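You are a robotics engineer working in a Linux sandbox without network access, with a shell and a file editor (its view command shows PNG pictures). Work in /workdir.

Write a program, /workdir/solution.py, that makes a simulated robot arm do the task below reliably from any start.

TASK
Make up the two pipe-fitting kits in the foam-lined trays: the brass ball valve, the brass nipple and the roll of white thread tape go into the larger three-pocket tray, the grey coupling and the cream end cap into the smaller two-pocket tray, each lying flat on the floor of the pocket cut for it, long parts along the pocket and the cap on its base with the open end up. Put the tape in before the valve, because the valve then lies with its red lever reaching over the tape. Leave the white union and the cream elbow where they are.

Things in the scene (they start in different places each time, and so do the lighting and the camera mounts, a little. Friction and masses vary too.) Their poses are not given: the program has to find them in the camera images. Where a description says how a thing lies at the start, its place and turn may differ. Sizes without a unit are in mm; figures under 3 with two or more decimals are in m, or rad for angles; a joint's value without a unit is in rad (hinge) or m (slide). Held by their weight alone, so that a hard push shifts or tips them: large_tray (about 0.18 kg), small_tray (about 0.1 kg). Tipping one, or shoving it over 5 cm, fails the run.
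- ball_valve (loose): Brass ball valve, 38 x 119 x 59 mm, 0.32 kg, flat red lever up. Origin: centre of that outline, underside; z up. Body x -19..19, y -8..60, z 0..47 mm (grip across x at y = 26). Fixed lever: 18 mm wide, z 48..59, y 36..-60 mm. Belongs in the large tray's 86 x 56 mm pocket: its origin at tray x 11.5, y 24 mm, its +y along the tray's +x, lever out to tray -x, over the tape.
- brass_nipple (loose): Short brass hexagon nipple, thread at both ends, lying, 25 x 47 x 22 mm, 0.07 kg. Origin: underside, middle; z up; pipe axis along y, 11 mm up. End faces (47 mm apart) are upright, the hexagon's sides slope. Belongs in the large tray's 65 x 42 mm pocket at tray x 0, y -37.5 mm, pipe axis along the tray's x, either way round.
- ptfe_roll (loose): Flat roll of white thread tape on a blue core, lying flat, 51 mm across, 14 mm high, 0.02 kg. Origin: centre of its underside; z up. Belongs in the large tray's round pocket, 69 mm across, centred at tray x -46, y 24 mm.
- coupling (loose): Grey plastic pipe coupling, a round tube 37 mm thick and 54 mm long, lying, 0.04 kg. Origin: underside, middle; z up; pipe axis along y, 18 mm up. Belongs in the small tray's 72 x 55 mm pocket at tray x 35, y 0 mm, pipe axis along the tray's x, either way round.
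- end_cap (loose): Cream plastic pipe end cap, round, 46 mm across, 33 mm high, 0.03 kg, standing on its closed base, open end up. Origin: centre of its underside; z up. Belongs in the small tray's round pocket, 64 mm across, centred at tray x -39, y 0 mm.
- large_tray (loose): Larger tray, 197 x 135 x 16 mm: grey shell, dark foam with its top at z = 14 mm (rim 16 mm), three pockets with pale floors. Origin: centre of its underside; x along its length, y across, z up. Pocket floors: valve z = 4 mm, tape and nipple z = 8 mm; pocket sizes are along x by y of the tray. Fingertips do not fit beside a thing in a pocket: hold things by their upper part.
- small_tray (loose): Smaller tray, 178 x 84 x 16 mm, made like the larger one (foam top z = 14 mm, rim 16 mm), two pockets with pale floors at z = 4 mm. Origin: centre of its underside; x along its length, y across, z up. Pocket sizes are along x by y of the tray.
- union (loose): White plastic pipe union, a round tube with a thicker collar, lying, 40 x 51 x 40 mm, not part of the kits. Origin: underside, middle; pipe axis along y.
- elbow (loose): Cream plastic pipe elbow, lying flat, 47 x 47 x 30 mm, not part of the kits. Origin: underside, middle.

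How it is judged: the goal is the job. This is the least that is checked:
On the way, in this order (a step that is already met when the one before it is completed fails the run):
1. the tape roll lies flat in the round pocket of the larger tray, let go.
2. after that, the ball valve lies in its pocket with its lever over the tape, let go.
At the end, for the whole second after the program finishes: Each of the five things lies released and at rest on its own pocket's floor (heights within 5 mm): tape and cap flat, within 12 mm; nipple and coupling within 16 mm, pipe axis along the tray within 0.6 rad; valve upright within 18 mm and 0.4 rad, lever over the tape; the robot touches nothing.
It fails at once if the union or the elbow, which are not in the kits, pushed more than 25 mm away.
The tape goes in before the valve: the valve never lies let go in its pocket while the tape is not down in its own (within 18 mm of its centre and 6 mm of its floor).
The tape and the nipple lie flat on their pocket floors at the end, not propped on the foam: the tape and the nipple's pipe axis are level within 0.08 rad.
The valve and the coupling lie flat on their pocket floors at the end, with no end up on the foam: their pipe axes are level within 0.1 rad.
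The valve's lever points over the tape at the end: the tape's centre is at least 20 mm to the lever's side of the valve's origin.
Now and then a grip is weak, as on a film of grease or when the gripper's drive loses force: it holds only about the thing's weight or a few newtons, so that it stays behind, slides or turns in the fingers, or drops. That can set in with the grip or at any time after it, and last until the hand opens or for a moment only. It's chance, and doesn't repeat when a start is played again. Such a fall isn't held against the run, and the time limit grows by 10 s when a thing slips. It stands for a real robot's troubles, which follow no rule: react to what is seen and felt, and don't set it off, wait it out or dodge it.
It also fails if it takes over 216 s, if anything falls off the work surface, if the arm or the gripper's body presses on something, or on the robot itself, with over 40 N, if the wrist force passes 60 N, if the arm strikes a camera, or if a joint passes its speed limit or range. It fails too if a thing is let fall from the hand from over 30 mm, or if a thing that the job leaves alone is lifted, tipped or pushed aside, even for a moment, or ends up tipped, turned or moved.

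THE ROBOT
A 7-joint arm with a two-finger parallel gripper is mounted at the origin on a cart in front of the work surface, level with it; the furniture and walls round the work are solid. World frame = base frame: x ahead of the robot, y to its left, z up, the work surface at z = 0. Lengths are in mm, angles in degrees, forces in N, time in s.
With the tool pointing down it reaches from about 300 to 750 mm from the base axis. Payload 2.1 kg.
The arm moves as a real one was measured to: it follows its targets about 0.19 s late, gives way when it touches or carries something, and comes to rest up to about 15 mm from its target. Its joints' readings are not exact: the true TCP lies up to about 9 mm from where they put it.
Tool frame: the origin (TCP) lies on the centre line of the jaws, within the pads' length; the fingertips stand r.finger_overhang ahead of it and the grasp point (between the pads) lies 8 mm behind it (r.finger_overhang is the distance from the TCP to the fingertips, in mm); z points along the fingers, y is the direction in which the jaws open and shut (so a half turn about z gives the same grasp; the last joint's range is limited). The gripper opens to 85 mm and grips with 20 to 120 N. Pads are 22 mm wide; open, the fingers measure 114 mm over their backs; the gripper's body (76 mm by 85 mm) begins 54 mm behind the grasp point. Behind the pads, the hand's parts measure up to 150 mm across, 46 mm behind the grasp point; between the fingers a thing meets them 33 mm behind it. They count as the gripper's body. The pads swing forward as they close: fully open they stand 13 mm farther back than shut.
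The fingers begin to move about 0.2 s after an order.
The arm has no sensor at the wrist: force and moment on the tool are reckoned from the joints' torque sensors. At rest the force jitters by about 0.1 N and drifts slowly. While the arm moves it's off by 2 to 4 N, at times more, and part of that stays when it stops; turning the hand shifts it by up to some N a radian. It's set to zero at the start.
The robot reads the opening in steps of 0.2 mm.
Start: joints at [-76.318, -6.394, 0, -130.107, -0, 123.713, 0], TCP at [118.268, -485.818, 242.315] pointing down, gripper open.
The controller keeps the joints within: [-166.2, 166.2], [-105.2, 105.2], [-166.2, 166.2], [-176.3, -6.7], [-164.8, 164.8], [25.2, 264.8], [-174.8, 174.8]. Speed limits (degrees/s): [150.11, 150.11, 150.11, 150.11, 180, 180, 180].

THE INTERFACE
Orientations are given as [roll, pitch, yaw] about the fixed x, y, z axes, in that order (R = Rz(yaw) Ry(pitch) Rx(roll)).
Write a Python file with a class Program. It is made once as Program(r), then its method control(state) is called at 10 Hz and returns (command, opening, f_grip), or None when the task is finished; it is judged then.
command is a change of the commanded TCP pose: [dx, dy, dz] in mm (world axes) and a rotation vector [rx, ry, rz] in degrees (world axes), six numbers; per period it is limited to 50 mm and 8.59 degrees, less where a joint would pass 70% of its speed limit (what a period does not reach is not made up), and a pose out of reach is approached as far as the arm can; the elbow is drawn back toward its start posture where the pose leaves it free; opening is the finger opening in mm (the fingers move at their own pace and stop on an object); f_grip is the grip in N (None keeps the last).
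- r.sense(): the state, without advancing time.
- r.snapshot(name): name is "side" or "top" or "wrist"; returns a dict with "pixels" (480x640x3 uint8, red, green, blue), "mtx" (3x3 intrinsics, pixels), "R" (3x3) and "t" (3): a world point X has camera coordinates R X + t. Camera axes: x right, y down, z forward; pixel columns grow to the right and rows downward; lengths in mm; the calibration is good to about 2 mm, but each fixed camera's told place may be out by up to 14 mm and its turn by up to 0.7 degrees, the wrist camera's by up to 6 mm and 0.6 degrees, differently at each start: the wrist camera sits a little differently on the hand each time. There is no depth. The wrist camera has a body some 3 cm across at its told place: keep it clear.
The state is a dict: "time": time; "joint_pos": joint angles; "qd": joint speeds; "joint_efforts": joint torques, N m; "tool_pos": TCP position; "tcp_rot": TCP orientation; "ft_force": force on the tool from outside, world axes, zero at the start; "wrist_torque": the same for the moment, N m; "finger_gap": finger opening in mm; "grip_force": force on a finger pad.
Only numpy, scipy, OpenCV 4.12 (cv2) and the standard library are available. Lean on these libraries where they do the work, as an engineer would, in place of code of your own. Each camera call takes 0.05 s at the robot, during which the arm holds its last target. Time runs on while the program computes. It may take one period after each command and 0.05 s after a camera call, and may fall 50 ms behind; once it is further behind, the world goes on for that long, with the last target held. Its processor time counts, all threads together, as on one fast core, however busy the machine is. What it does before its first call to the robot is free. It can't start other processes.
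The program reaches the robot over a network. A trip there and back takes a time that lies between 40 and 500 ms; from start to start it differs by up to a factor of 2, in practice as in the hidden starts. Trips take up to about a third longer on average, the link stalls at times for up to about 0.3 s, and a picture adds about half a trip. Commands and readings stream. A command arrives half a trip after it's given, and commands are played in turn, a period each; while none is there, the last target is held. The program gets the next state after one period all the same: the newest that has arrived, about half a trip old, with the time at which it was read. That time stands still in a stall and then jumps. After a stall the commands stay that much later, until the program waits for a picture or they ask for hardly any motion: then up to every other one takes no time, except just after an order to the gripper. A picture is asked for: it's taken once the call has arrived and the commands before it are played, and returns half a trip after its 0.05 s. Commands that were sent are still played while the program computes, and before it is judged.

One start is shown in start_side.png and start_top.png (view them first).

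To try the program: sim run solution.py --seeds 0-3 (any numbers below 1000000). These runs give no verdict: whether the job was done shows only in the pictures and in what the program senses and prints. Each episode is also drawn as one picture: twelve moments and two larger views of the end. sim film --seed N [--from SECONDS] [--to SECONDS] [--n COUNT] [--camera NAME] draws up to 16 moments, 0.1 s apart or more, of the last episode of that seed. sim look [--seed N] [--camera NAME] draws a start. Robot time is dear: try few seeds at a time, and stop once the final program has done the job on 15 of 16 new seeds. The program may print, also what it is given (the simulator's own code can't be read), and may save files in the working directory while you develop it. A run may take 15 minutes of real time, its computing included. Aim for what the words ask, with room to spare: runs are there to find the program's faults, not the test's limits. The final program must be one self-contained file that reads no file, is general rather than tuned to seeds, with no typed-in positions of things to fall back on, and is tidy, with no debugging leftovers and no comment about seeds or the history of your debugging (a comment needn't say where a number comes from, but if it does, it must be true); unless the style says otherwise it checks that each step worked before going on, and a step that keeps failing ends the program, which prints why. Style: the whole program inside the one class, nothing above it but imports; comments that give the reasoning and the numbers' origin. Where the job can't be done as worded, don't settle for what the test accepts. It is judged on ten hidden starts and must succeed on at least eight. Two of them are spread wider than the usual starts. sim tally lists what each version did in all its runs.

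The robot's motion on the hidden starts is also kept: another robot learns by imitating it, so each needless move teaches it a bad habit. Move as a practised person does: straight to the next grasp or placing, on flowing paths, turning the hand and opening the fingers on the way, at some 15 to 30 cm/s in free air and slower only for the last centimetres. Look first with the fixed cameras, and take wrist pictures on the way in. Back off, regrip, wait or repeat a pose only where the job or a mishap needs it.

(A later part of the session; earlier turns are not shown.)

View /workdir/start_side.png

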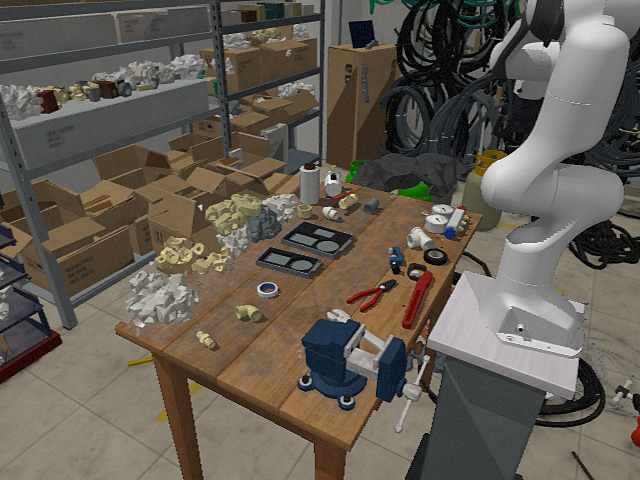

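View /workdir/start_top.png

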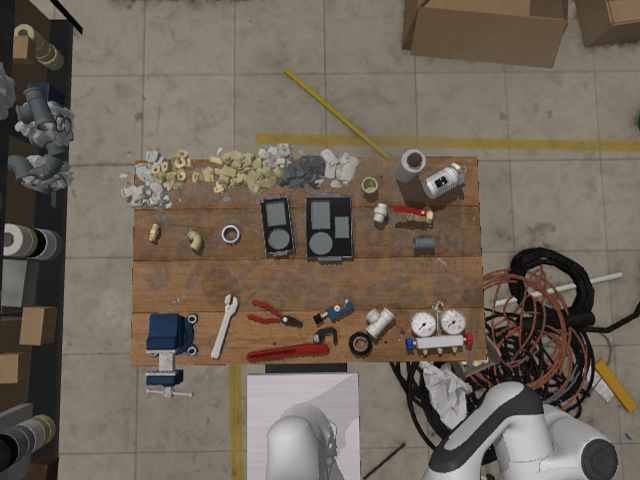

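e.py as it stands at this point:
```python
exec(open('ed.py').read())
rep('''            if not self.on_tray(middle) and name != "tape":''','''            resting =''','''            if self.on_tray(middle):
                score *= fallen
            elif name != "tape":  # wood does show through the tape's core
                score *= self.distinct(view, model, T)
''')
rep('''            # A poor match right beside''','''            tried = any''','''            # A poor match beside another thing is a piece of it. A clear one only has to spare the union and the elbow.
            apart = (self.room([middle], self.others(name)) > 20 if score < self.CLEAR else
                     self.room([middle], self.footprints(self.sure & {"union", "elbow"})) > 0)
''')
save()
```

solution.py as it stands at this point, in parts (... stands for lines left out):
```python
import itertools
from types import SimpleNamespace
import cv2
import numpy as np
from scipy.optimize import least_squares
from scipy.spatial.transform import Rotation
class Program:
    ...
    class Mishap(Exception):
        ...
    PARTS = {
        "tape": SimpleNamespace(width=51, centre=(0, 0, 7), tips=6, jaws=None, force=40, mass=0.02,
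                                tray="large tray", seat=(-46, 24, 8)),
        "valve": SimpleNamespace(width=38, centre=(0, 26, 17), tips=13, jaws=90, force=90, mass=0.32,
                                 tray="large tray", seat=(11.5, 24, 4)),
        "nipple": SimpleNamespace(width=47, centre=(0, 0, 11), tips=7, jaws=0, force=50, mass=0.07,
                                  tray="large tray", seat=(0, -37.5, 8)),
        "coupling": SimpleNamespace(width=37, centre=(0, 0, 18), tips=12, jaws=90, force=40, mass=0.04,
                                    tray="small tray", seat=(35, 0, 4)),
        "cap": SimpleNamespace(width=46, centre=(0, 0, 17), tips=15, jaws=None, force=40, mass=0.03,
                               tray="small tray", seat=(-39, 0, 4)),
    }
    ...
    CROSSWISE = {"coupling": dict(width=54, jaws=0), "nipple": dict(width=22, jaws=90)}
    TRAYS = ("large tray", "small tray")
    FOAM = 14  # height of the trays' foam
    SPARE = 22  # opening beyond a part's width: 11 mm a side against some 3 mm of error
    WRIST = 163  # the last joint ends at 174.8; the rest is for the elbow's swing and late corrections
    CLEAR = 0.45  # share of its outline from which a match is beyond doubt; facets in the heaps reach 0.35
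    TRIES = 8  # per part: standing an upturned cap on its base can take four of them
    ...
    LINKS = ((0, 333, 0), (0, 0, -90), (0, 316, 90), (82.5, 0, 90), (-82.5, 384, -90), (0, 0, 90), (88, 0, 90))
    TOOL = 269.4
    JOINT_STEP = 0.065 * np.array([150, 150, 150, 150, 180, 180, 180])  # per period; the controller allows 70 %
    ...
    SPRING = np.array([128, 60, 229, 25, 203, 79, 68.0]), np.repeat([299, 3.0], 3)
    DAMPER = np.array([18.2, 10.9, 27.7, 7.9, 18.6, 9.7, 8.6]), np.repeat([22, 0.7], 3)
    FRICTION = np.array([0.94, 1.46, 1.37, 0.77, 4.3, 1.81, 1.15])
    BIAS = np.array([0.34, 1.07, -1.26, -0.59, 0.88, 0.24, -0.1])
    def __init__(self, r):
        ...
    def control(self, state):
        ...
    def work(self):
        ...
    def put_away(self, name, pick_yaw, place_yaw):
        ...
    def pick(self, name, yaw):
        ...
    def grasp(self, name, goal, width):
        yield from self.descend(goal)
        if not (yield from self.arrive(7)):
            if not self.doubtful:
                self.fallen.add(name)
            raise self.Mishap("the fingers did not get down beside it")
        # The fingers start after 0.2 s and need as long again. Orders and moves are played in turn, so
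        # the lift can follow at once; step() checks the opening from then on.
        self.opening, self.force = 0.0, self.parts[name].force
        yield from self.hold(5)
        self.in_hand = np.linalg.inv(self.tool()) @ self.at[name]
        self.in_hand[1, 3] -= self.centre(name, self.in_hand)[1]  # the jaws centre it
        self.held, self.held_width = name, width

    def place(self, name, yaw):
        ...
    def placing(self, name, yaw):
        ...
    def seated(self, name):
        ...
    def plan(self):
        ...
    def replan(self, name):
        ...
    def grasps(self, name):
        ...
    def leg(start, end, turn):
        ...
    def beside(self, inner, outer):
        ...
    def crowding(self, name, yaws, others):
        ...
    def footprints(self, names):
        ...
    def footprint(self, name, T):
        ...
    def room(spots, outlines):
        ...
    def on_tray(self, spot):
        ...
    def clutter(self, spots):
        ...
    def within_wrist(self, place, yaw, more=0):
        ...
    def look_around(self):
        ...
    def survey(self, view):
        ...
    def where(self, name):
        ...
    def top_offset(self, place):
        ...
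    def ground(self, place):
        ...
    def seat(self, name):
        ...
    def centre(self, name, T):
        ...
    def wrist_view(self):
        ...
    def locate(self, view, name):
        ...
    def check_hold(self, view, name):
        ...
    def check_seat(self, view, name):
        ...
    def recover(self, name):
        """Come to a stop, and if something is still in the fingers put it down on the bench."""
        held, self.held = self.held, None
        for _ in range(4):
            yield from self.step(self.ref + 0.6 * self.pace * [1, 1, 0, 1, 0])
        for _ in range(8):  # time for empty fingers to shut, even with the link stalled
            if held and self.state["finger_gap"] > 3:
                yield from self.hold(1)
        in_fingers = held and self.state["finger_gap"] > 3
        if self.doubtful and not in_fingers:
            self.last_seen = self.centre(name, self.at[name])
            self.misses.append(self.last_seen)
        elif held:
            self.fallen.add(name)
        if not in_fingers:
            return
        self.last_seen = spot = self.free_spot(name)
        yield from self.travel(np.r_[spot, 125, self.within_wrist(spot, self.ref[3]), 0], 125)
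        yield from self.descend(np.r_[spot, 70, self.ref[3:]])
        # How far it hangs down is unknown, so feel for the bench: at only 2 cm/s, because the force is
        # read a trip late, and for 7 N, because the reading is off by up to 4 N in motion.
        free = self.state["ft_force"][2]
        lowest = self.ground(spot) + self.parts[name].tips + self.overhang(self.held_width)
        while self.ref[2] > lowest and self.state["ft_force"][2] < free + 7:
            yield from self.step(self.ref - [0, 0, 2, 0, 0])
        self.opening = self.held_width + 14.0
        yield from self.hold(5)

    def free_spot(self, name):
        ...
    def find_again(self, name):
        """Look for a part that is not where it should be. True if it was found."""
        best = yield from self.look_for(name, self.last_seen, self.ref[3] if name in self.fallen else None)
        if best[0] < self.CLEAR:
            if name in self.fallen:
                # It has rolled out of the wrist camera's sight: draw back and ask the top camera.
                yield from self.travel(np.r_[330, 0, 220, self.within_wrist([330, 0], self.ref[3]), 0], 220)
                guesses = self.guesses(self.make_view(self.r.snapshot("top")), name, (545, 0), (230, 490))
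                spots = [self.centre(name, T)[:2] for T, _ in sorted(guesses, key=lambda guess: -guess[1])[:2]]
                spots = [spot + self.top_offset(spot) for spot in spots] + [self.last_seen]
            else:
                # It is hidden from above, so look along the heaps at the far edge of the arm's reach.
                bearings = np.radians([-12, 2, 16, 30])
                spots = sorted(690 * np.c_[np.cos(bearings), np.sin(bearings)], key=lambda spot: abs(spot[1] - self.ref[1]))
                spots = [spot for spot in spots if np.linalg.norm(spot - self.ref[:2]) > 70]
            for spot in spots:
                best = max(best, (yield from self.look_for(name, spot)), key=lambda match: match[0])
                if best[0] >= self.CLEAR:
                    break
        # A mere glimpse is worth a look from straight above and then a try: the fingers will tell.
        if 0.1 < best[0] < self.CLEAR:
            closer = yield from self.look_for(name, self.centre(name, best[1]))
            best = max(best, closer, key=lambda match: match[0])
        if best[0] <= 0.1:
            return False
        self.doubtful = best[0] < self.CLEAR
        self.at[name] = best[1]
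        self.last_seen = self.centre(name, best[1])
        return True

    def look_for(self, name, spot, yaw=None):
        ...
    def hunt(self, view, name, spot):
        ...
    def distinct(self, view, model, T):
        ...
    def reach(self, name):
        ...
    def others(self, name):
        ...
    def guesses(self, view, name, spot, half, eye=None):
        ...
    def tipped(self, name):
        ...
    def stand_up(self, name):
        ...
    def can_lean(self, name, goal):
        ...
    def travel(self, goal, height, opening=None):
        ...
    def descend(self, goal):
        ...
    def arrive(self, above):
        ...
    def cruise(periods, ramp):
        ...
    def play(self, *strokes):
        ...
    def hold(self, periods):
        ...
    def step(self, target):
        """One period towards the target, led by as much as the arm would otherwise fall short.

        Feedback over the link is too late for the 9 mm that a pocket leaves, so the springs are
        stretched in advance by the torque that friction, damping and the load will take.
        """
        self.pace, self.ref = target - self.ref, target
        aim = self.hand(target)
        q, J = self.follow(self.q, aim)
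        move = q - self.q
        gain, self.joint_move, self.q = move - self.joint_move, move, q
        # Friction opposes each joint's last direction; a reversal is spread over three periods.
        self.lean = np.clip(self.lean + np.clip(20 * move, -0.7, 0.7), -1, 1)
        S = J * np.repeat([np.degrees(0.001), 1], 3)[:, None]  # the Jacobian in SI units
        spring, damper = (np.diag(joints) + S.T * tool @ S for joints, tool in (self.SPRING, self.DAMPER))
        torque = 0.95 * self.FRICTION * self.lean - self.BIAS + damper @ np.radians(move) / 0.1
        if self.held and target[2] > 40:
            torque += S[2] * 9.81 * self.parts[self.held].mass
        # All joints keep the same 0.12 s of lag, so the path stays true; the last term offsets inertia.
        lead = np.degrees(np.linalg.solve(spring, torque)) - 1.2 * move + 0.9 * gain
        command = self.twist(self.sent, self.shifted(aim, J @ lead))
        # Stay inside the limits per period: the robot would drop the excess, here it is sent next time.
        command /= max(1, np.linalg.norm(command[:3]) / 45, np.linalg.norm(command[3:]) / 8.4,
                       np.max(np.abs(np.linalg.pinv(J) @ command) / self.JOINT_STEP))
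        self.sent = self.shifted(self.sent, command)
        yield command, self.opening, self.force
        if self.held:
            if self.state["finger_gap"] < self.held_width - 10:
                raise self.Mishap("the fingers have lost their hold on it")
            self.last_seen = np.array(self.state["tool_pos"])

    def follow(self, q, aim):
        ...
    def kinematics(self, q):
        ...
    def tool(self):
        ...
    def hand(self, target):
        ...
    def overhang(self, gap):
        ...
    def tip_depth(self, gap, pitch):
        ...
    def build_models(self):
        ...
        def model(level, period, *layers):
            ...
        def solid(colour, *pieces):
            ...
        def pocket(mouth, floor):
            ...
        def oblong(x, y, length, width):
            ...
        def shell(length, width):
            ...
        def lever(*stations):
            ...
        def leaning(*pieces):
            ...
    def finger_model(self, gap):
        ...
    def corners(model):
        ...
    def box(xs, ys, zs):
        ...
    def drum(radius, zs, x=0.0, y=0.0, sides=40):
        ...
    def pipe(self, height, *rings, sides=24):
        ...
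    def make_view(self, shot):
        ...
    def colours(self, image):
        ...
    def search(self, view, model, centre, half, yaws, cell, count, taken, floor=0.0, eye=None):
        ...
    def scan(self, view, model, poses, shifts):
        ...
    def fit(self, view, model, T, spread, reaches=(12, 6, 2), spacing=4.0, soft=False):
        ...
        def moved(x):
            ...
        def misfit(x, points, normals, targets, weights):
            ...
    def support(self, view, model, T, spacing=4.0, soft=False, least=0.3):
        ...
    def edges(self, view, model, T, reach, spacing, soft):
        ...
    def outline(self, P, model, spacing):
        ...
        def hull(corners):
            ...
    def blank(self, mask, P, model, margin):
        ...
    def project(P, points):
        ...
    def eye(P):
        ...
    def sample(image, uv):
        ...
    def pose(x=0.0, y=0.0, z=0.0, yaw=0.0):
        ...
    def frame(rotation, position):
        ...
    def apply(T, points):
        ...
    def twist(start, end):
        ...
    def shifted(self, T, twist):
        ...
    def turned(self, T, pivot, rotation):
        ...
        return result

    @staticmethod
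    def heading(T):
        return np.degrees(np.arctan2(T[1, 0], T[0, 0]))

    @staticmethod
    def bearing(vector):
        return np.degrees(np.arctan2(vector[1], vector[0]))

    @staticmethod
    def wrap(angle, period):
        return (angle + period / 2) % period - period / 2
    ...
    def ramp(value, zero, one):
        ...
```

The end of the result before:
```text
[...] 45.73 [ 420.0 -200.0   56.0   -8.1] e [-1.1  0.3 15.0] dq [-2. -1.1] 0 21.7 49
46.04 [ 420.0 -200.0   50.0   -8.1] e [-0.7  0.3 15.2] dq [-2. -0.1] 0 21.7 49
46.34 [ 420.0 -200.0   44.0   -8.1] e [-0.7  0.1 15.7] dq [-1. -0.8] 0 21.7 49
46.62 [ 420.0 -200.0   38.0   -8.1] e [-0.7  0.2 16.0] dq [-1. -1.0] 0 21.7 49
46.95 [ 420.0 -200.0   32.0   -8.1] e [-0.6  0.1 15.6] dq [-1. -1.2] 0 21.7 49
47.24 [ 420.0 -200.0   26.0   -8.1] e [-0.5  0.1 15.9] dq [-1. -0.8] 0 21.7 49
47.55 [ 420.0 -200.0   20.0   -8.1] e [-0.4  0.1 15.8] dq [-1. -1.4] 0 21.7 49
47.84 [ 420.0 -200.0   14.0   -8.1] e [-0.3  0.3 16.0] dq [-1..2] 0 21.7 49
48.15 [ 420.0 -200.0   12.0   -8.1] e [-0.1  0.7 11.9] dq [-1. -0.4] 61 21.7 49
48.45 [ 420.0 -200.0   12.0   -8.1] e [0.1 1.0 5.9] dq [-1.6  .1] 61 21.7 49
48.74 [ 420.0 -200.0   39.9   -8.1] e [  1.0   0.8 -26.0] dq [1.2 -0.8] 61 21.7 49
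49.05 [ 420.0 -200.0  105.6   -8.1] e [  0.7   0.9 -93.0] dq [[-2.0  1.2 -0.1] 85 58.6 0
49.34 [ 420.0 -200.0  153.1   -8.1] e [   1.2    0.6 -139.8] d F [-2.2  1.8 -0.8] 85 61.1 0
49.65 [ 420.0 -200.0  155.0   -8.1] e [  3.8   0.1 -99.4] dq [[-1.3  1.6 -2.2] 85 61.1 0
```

```bash
cd /workdir && cat > e.py <<'E'
exec(open('ed.py').read())
sub('''        yield from self.hold(5)
        self.in_hand =''','''        yield from self.hold(9 if self.doubtful else 5)  # longer from wide open
        self.in_hand =''')
sub('''        if self.held:
            if self.state["finger_gap"] <''','''        if self.held:
            if self.state["grip_force"] > 10 and self.state["finger_gap"] > 10:
                self.doubtful = False
            if self.state["finger_gap"] <''')
sub('''                bearings = np.radians([-12, 2, 16, 30])
                spots = sorted(690 * np.c_[np.cos(bearings), np.sin(bearings)], key=lambda spot: abs(spot[1] - self.ref[1]))
                spots = [spot for spot in spots if np.linalg.norm(spot - self.ref[:2]) > 70]
''','''                bearings = np.radians([-12, 2, 16, 30] if self.bearing(self.ref) < 9 else [30, 16, 2, -12])
                spots = 690 * np.c_[np.cos(bearings), np.sin(bearings)]
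                spots = spots[np.linalg.norm(spots - self.ref[:2], axis=1) > 70]
''')
save()
E
python3 e.py; grep -n "def bearing" -A2 solution.py; sed -n '/def locate/,/def check_hold/p;/def hunt/,/def tipped/p' solution.py; awk 'length>125' solution.py
```

```text
1199:    def bearing(vector):
1200-        return np.degrees(np.arctan2(vector[1], vector[0]))
1201-
    def locate(self, view, name):
        """Measure a thing near its expected pose in a wrist picture, and keep the result."""
        model, expected, tray = self.models[name], self.where(name), name in self.TRAYS
        turn = 5 * bool(model.period)
        # The top camera is out by up to 30 mm until the first wrist picture has shown by how much.
        halves = (12, 44) if name in self.at else (24, 44) if self.offsets else (44,)
        # A part that was found in a heap has not been touched since, and a wider search would only stray.
        in_heap = not tray and name in self.at and (self.doubtful or name not in self.fallen)
        for again, half in enumerate((8,) if in_heap else halves):
            span = np.arange(-half, half + 1, 2.0)
            turns = [0] if not model.period else [-1.5, 0, 1.5] if tray and not again else range(-12, 13, 4)
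            T = self.scan(view, model, [expected @ self.pose(yaw=t) for t in turns], self.box(span, span, [0]))
            if name in self.fallen:
                T, quality = self.fit(view, model, T, [5, 5, 6, 3, 3, 5], (6, 4, 2), soft=self.on_tray(T[:2, 3]))
            else:
                # Its apparent size gives its distance, and so the bench's height: to 1 or 2 mm.
                sized, quality = self.fit(view, model, T, [5, 5, 6, 0, 0, turn])
                if quality > 0.6:
                    self.heights.append((T[:2, 3], sized[2, 3], 1.2 if tray else 2.0))
                    T, eye = sized, self.eye(view.P)
                    T[:3, 3] = eye + (T[:3, 3] - eye) * (self.ground(T[:2, 3]) - eye[2]) / (T[2, 3] - eye[2])
                T, quality = self.fit(view, model, T, [5, 5, 0, 0, 0, turn], (6, 3, 2))
            if quality > self.CLEAR:
                break
        # A thing that is half hidden in a heap still shows 0.4 of its outline.
        if quality < 0.3:
            if in_heap:
                return expected
            raise self.Mishap(f"the {name} is not where it was expected")
        if name not in self.at:
            self.offsets.append((self.told[name][:2, 3], (T - self.told[name])[:2, 3]))
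        self.at[name] = T
        return T

    def check_hold(self, view, name):
    def hunt(self, view, name, spot):
        """The best (score, pose) of a part within 12 cm of a spot, however it lies."""
        part, model = self.parts[name], self.models[name]
        if self.room([spot], self.footprints([part.tray])) < -15:
            try:
                self.locate(view, part.tray)  # the part may have dropped straight into its pocket
            except self.Mishap:
                pass
        fallen = name in self.fallen
        near = self.box(np.arange(-6, 7, 2), np.arange(-6, 7, 2), [-5, 0, 5] if fallen else [0])
        starts = [self.scan(view, model, [self.turned(T, part.centre, [0, 0, turn]) for turn in (-4, 0, 4)], near)
                  for T, _ in self.guesses(view, name, spot, (120, 120), self.eye(view.P))]
        if name != "valve":
            # Against a heap or a pocket of its own colour only its edges give a part away.
            span = np.arange(-110, 111, 2.5)
            flat = [self.pose(*spot, self.ground(spot), yaw) for yaw in np.arange(0, model.period or 1, 12)]
            shifts = self.box(span, span, [0])
            starts.append(self.scan(view, model, flat, shifts[np.hypot(*(shifts[:, :2] + spot).T) < self.reach(name)]))
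        if name == "cap":
            # On its side, only the collar and the chamfer tell its ends apart: try both.
            starts += [self.turned(T, part.centre, [0, 0, 180]) for T in starts if abs(T[2, 2]) < 0.7]
        best = (0, None)
        for T in starts:
            soft = self.on_tray(T[:2, 3]) and name in ("tape", "coupling")
            T, _ = self.fit(view, model, T, [6, 6, 6 * fallen, 5 * fallen, 5 * fallen, 6], (6, 4, 2), soft=soft)
            if name == "cap":
                # Its outline is much the same either way up; the shaded inside shows the open end.
                outer, inner = (self.support(view, SimpleNamespace(layers=[layer]), T, least=0.7) for layer in model.layers)
                score = 0.85 * outer + (0.35 * inner if T[2, 2] > 0.7 else 0.03)
            else:
                score = self.support(view, model, T, soft=soft, least=0.7)
            middle = self.centre(name, T)
            if self.on_tray(middle):
                score *= fallen
            elif name != "tape":  # wood does show through the tape's core
                score *= self.distinct(view, model, T)
            resting = -7 < self.apply(T, self.corners(model))[:, 2].min() - self.ground(spot) < 25
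            # A poor match beside another thing is a piece of it. A clear one only has to spare the union and the elbow.
            apart = (self.room([middle], self.others(name)) > 20 if score < self.CLEAR else
                     self.room([middle], self.footprints(self.sure & {"union", "elbow"})) > 0)
            tried = any(np.linalg.norm(middle - miss) < 10 for miss in self.misses)
            if score > best[0] and resting and apart and not tried and np.hypot(*middle[:2]) < self.reach(name):
                best = (score, T)
        return best

    def distinct(self, view, model, T):
        """1 for a match that stands out, falling to 0 for a facet of a heap or a patch of bench.

        A part may be hidden by anything, but no wood shows through it and its colour ends at its
        outline: in a 10 pixel band around, that colour fills up to 0.25 for parts and over 0.4 for facets.
        """
        outside, beyond = np.ones_like(view.clear), np.ones_like(view.clear)
        self.blank(outside, view.P @ T, model, 1)
        self.blank(beyond, view.P @ T, model, 10)
        wood, spill = (np.sum(view.colour[colour] * view.clear * area) / max(1, np.sum(view.clear * area))
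                       for colour, area in (("wood", 1 - outside), (model.layers[0].colour, outside - beyond)))
        return self.ramp(wood, 0.55, 0.2) * self.ramp(spill, 0.55, 0.25)

    def reach(self, name):
        """How far from the base a part is sought: the arm reaches 750, and less will do unless it has rolled."""
        return 765 if name in self.fallen else 738

    def others(self, name):
        """Outlines of the other loose things whose places are certain."""
        return self.footprints((self.sure | set(self.at)) - {name, *self.TRAYS})

    def guesses(self, view, name, spot, half, eye=None):
        """Rough (pose, score) of a part, for each way in which it can lie after a fall."""
        part, model = self.parts[name], self.models[name]
        stances = [[0, 0, 0]]
        if name in self.fallen:
            # The valve comes to rest on a flat of its hexagons or on its lever.
            stances += {"valve": [[0, roll, 0] for roll in (-100, -55, 65, 110)],
                        "cap": [[90, 0, 0], [180, 0, 0]]}.get(name, [])
        too_far = self.box([self.reach(name), 1200], [-600, 600], [0])[[0, 1, 3, 2]]
        taken = self.others(name) + [self.apply(self.pose(yaw=self.bearing(spot)), too_far)[:, :2]]
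        found = []
        for stance in stances:
            S = self.turned(np.eye(4), part.centre, stance)
            S[:3, 3] -= np.r_[self.centre(name, S)[:2], self.apply(S, self.corners(model))[:, 2].min()]
            layers = [SimpleNamespace(colour=layer.colour, hollow=False, pieces=[self.apply(S, p) for p in layer.pieces])
                      for layer in model.layers]
            lying = SimpleNamespace(layers=layers, level=22 if any(stance) else model.level)
            period = 360 if stance[0] == 90 else model.period
            floor = self.ground(spot) + 6 * (name in self.fallen)  # between the bench and the foam
            yaws, count = np.arange(0, period or 1, 12), 3 if name in self.fallen else 6
            found += [(T @ S, peak) for T, peak in self.search(view, lying, spot, half, yaws, 2.5, count, taken, floor, eye)]
        return found

    def tipped(self, name):
```

```bash
cd /workdir && cat > e.py <<'E'
exec(open('ed.py').read())
sub('''        if name not in self.at:
            self.offsets.append((self.told[name][:2, 3], (T - self.told[name])[:2, 3]))
''','''        if name not in self.at:
            if quality > self.CLEAR:
                self.offsets.append((self.told[name][:2, 3], (T - self.told[name])[:2, 3]))
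            elif not tray:
                self.doubtful = True
''')
save()
E
python3 e.py; md5sum solution.py && sim run solution.py --seeds 200-203 2>&1
```

```text
96f6cb6ed0bb295388661fc3ffcec8ae  solution.py
seed 200: ran (53.63 s, 1.38 s of it while the program computed)
  peaks (forces smoothed over 0.04 s; joint_speed as a share of its limit): {'wrist_N': 15.23, 'joint_speed': 0.51}
  printed:
    Both kits are made up.
seed 201: ran (56.93 s, 1.36 s of it while the program computed)
  peaks (forces smoothed over 0.04 s; joint_speed as a share of its limit): {'wrist_N': 15.5, 'joint_speed': 0.37}
  printed:
    Both kits are made up.
seed 202: ran (52.86 s, 1.15 s of it while the program computed)
  peaks (forces smoothed over 0.04 s; joint_speed as a share of its limit): {'wrist_N': 11.79, 'joint_speed': 0.53}
  printed:
    Both kits are made up.
seed 203: ran (50.0 s, 1.33 s of it while the program computed)
  peaks (forces smoothed over 0.04 s; joint_speed as a share of its limit): {'wrist_N': 15.07, 'joint_speed': 0.42}
  printed:
    Both kits are made up.
seed 200 drawn, picture: /workdir/pics/film_31_200.png
seed 201 drawn, picture: /workdir/pics/film_31_201.png
seed 202 drawn, picture: /workdir/pics/film_31_202.png
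seed 203 drawn, picture: /workdir/pics/film_31_203.png
4 run
```

```bash
cd /workdir && cat > ends.py <<'E'
import sys,glob,cv2,numpy as np,os
rows=[]
for s in sys.argv[1:]:
    im=cv2.imread(max(glob.glob(f'pics/film_*_{s}.png'),key=os.path.getmtime))
    w=im[675:1125,:600];t=cv2.resize(im[810:1035,710:1070],(720,450),interpolation=cv2.INTER_CUBIC);sd=cv2.resize(im[515:635,940:1120],(675,450),interpolation=cv2.INTER_CUBIC)
    r=np.hstack([w,t,sd]);cv2.putText(r,s,(610,30),0,1,(255,0,255),2);rows.append(r)
cv2.imwrite('m.png',np.vstack(rows))
E
python3 ends.py 200 201 202 203
```

View /workdir/m.png

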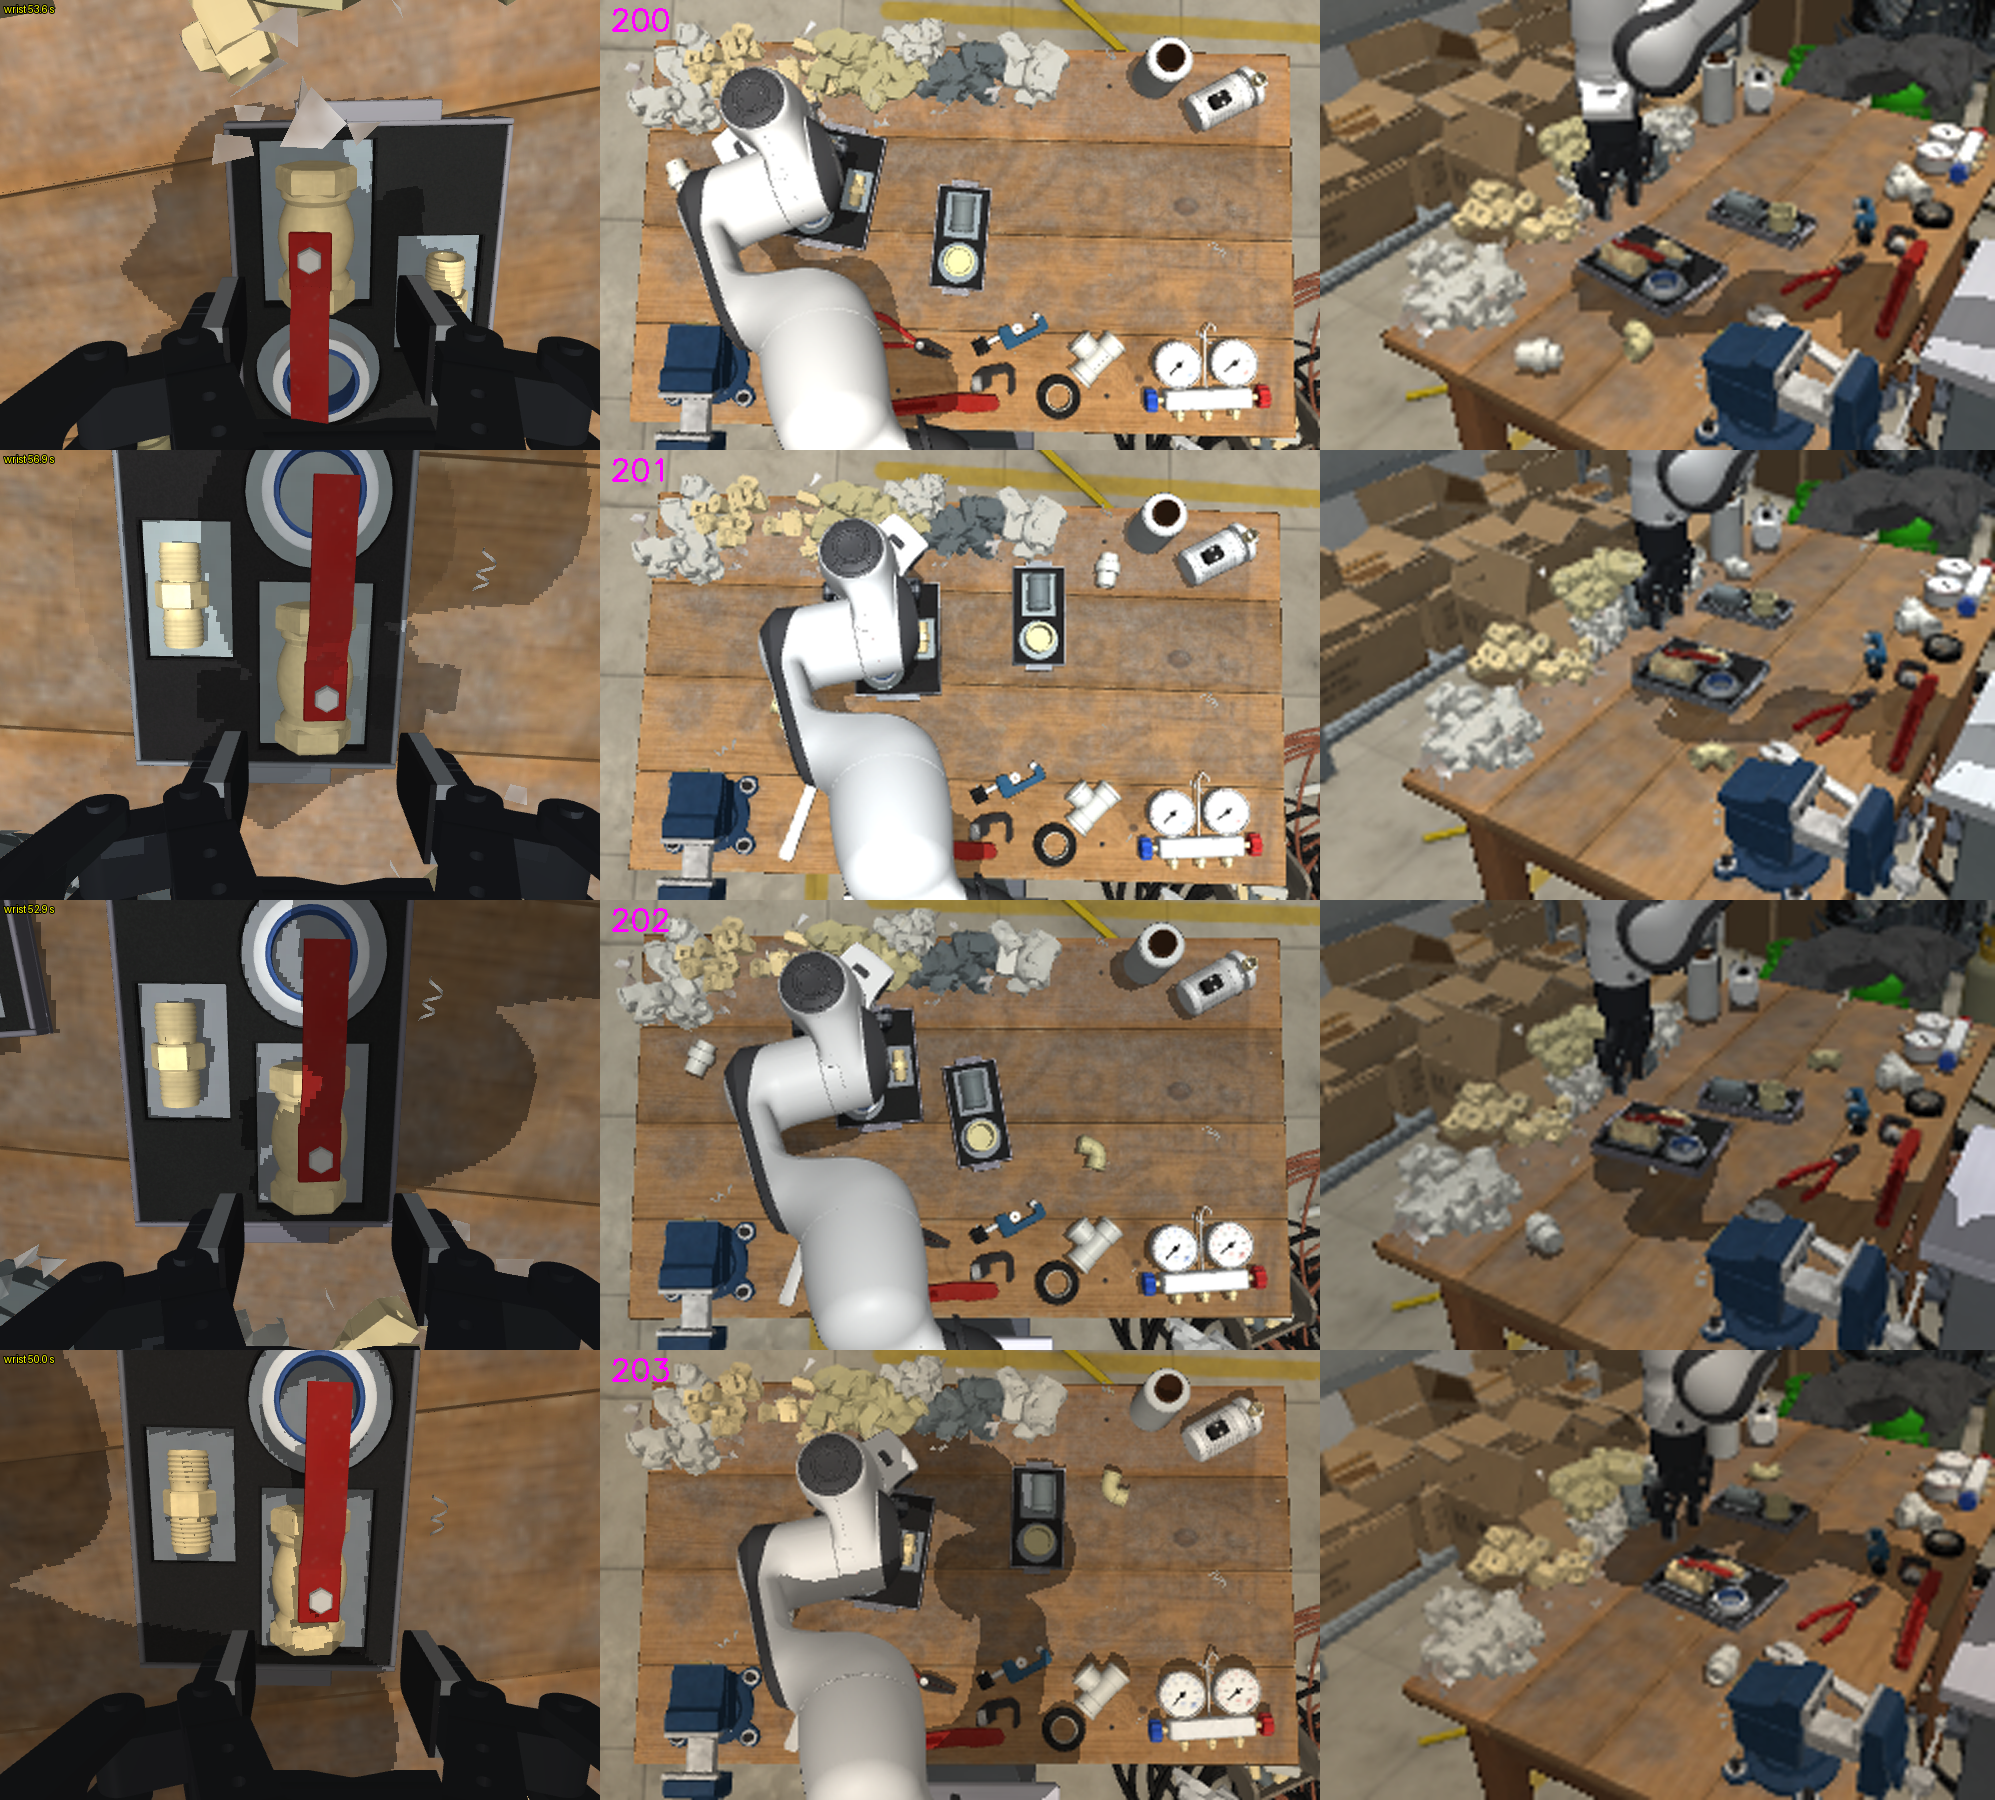

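```bash
cd /workdir && sim run solution.py --seeds 204-207 2>&1 | grep -v drawn; python3 ends.py 204 205 206 207
```

View /workdir/m.png

```text
seed 204: ran (49.33 s, 0.98 s of it while the program computed)
  peaks (forces smoothed over 0.04 s; joint_speed as a share of its limit): {'wrist_N': 12.84, 'joint_speed': 0.35}
  printed:
    Both kits are made up.
seed 205: ran (136.82 s, 10.51 s of it while the program computed)
  peaks (forces smoothed over 0.04 s; joint_speed as a share of its limit): {'wrist_N': 15.68, 'joint_speed': 0.5}
  printed:
    32.1 s, coupling: it is not seen lying in its pocket.
    50.2 s, coupling: the fingers have lost their hold on it.
    54.5 s, coupling: the coupling is not where it was expected.
    72.2 s, coupling: the fingers have lost their hold on it.
    79.0 s, coupling: the fingers have lost their hold on it.
    96.8 s, coupling: the fingers have lost their hold on it.
    115.0 s, coupling: the fingers have lost their hold on it.
    134.6 s, coupling: the fingers have lost their hold on it.
    Stopping: the coupling could not be put in its pocket.
seed 206: ran (56.83 s, 1.71 s of it while the program computed)
  peaks (forces smoothed over 0.04 s; joint_speed as a share of its limit): {'wrist_N': 12.71, 'joint_speed': 0.41}
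  printed:
    43.7 s, valve: the fingers have lost their hold on it.
    Both kits are made up.
seed 207: ran (60.63 s, 1.83 s of it while the program computed)
  peaks (forces smoothed over 0.04 s; joint_speed as a share of its limit): {'wrist_N': 7.4, 'joint_speed': 0.45}
  printed:
    37.3 s, valve: the fingers have lost their hold on it.
    Both kits are made up.
4 run
```

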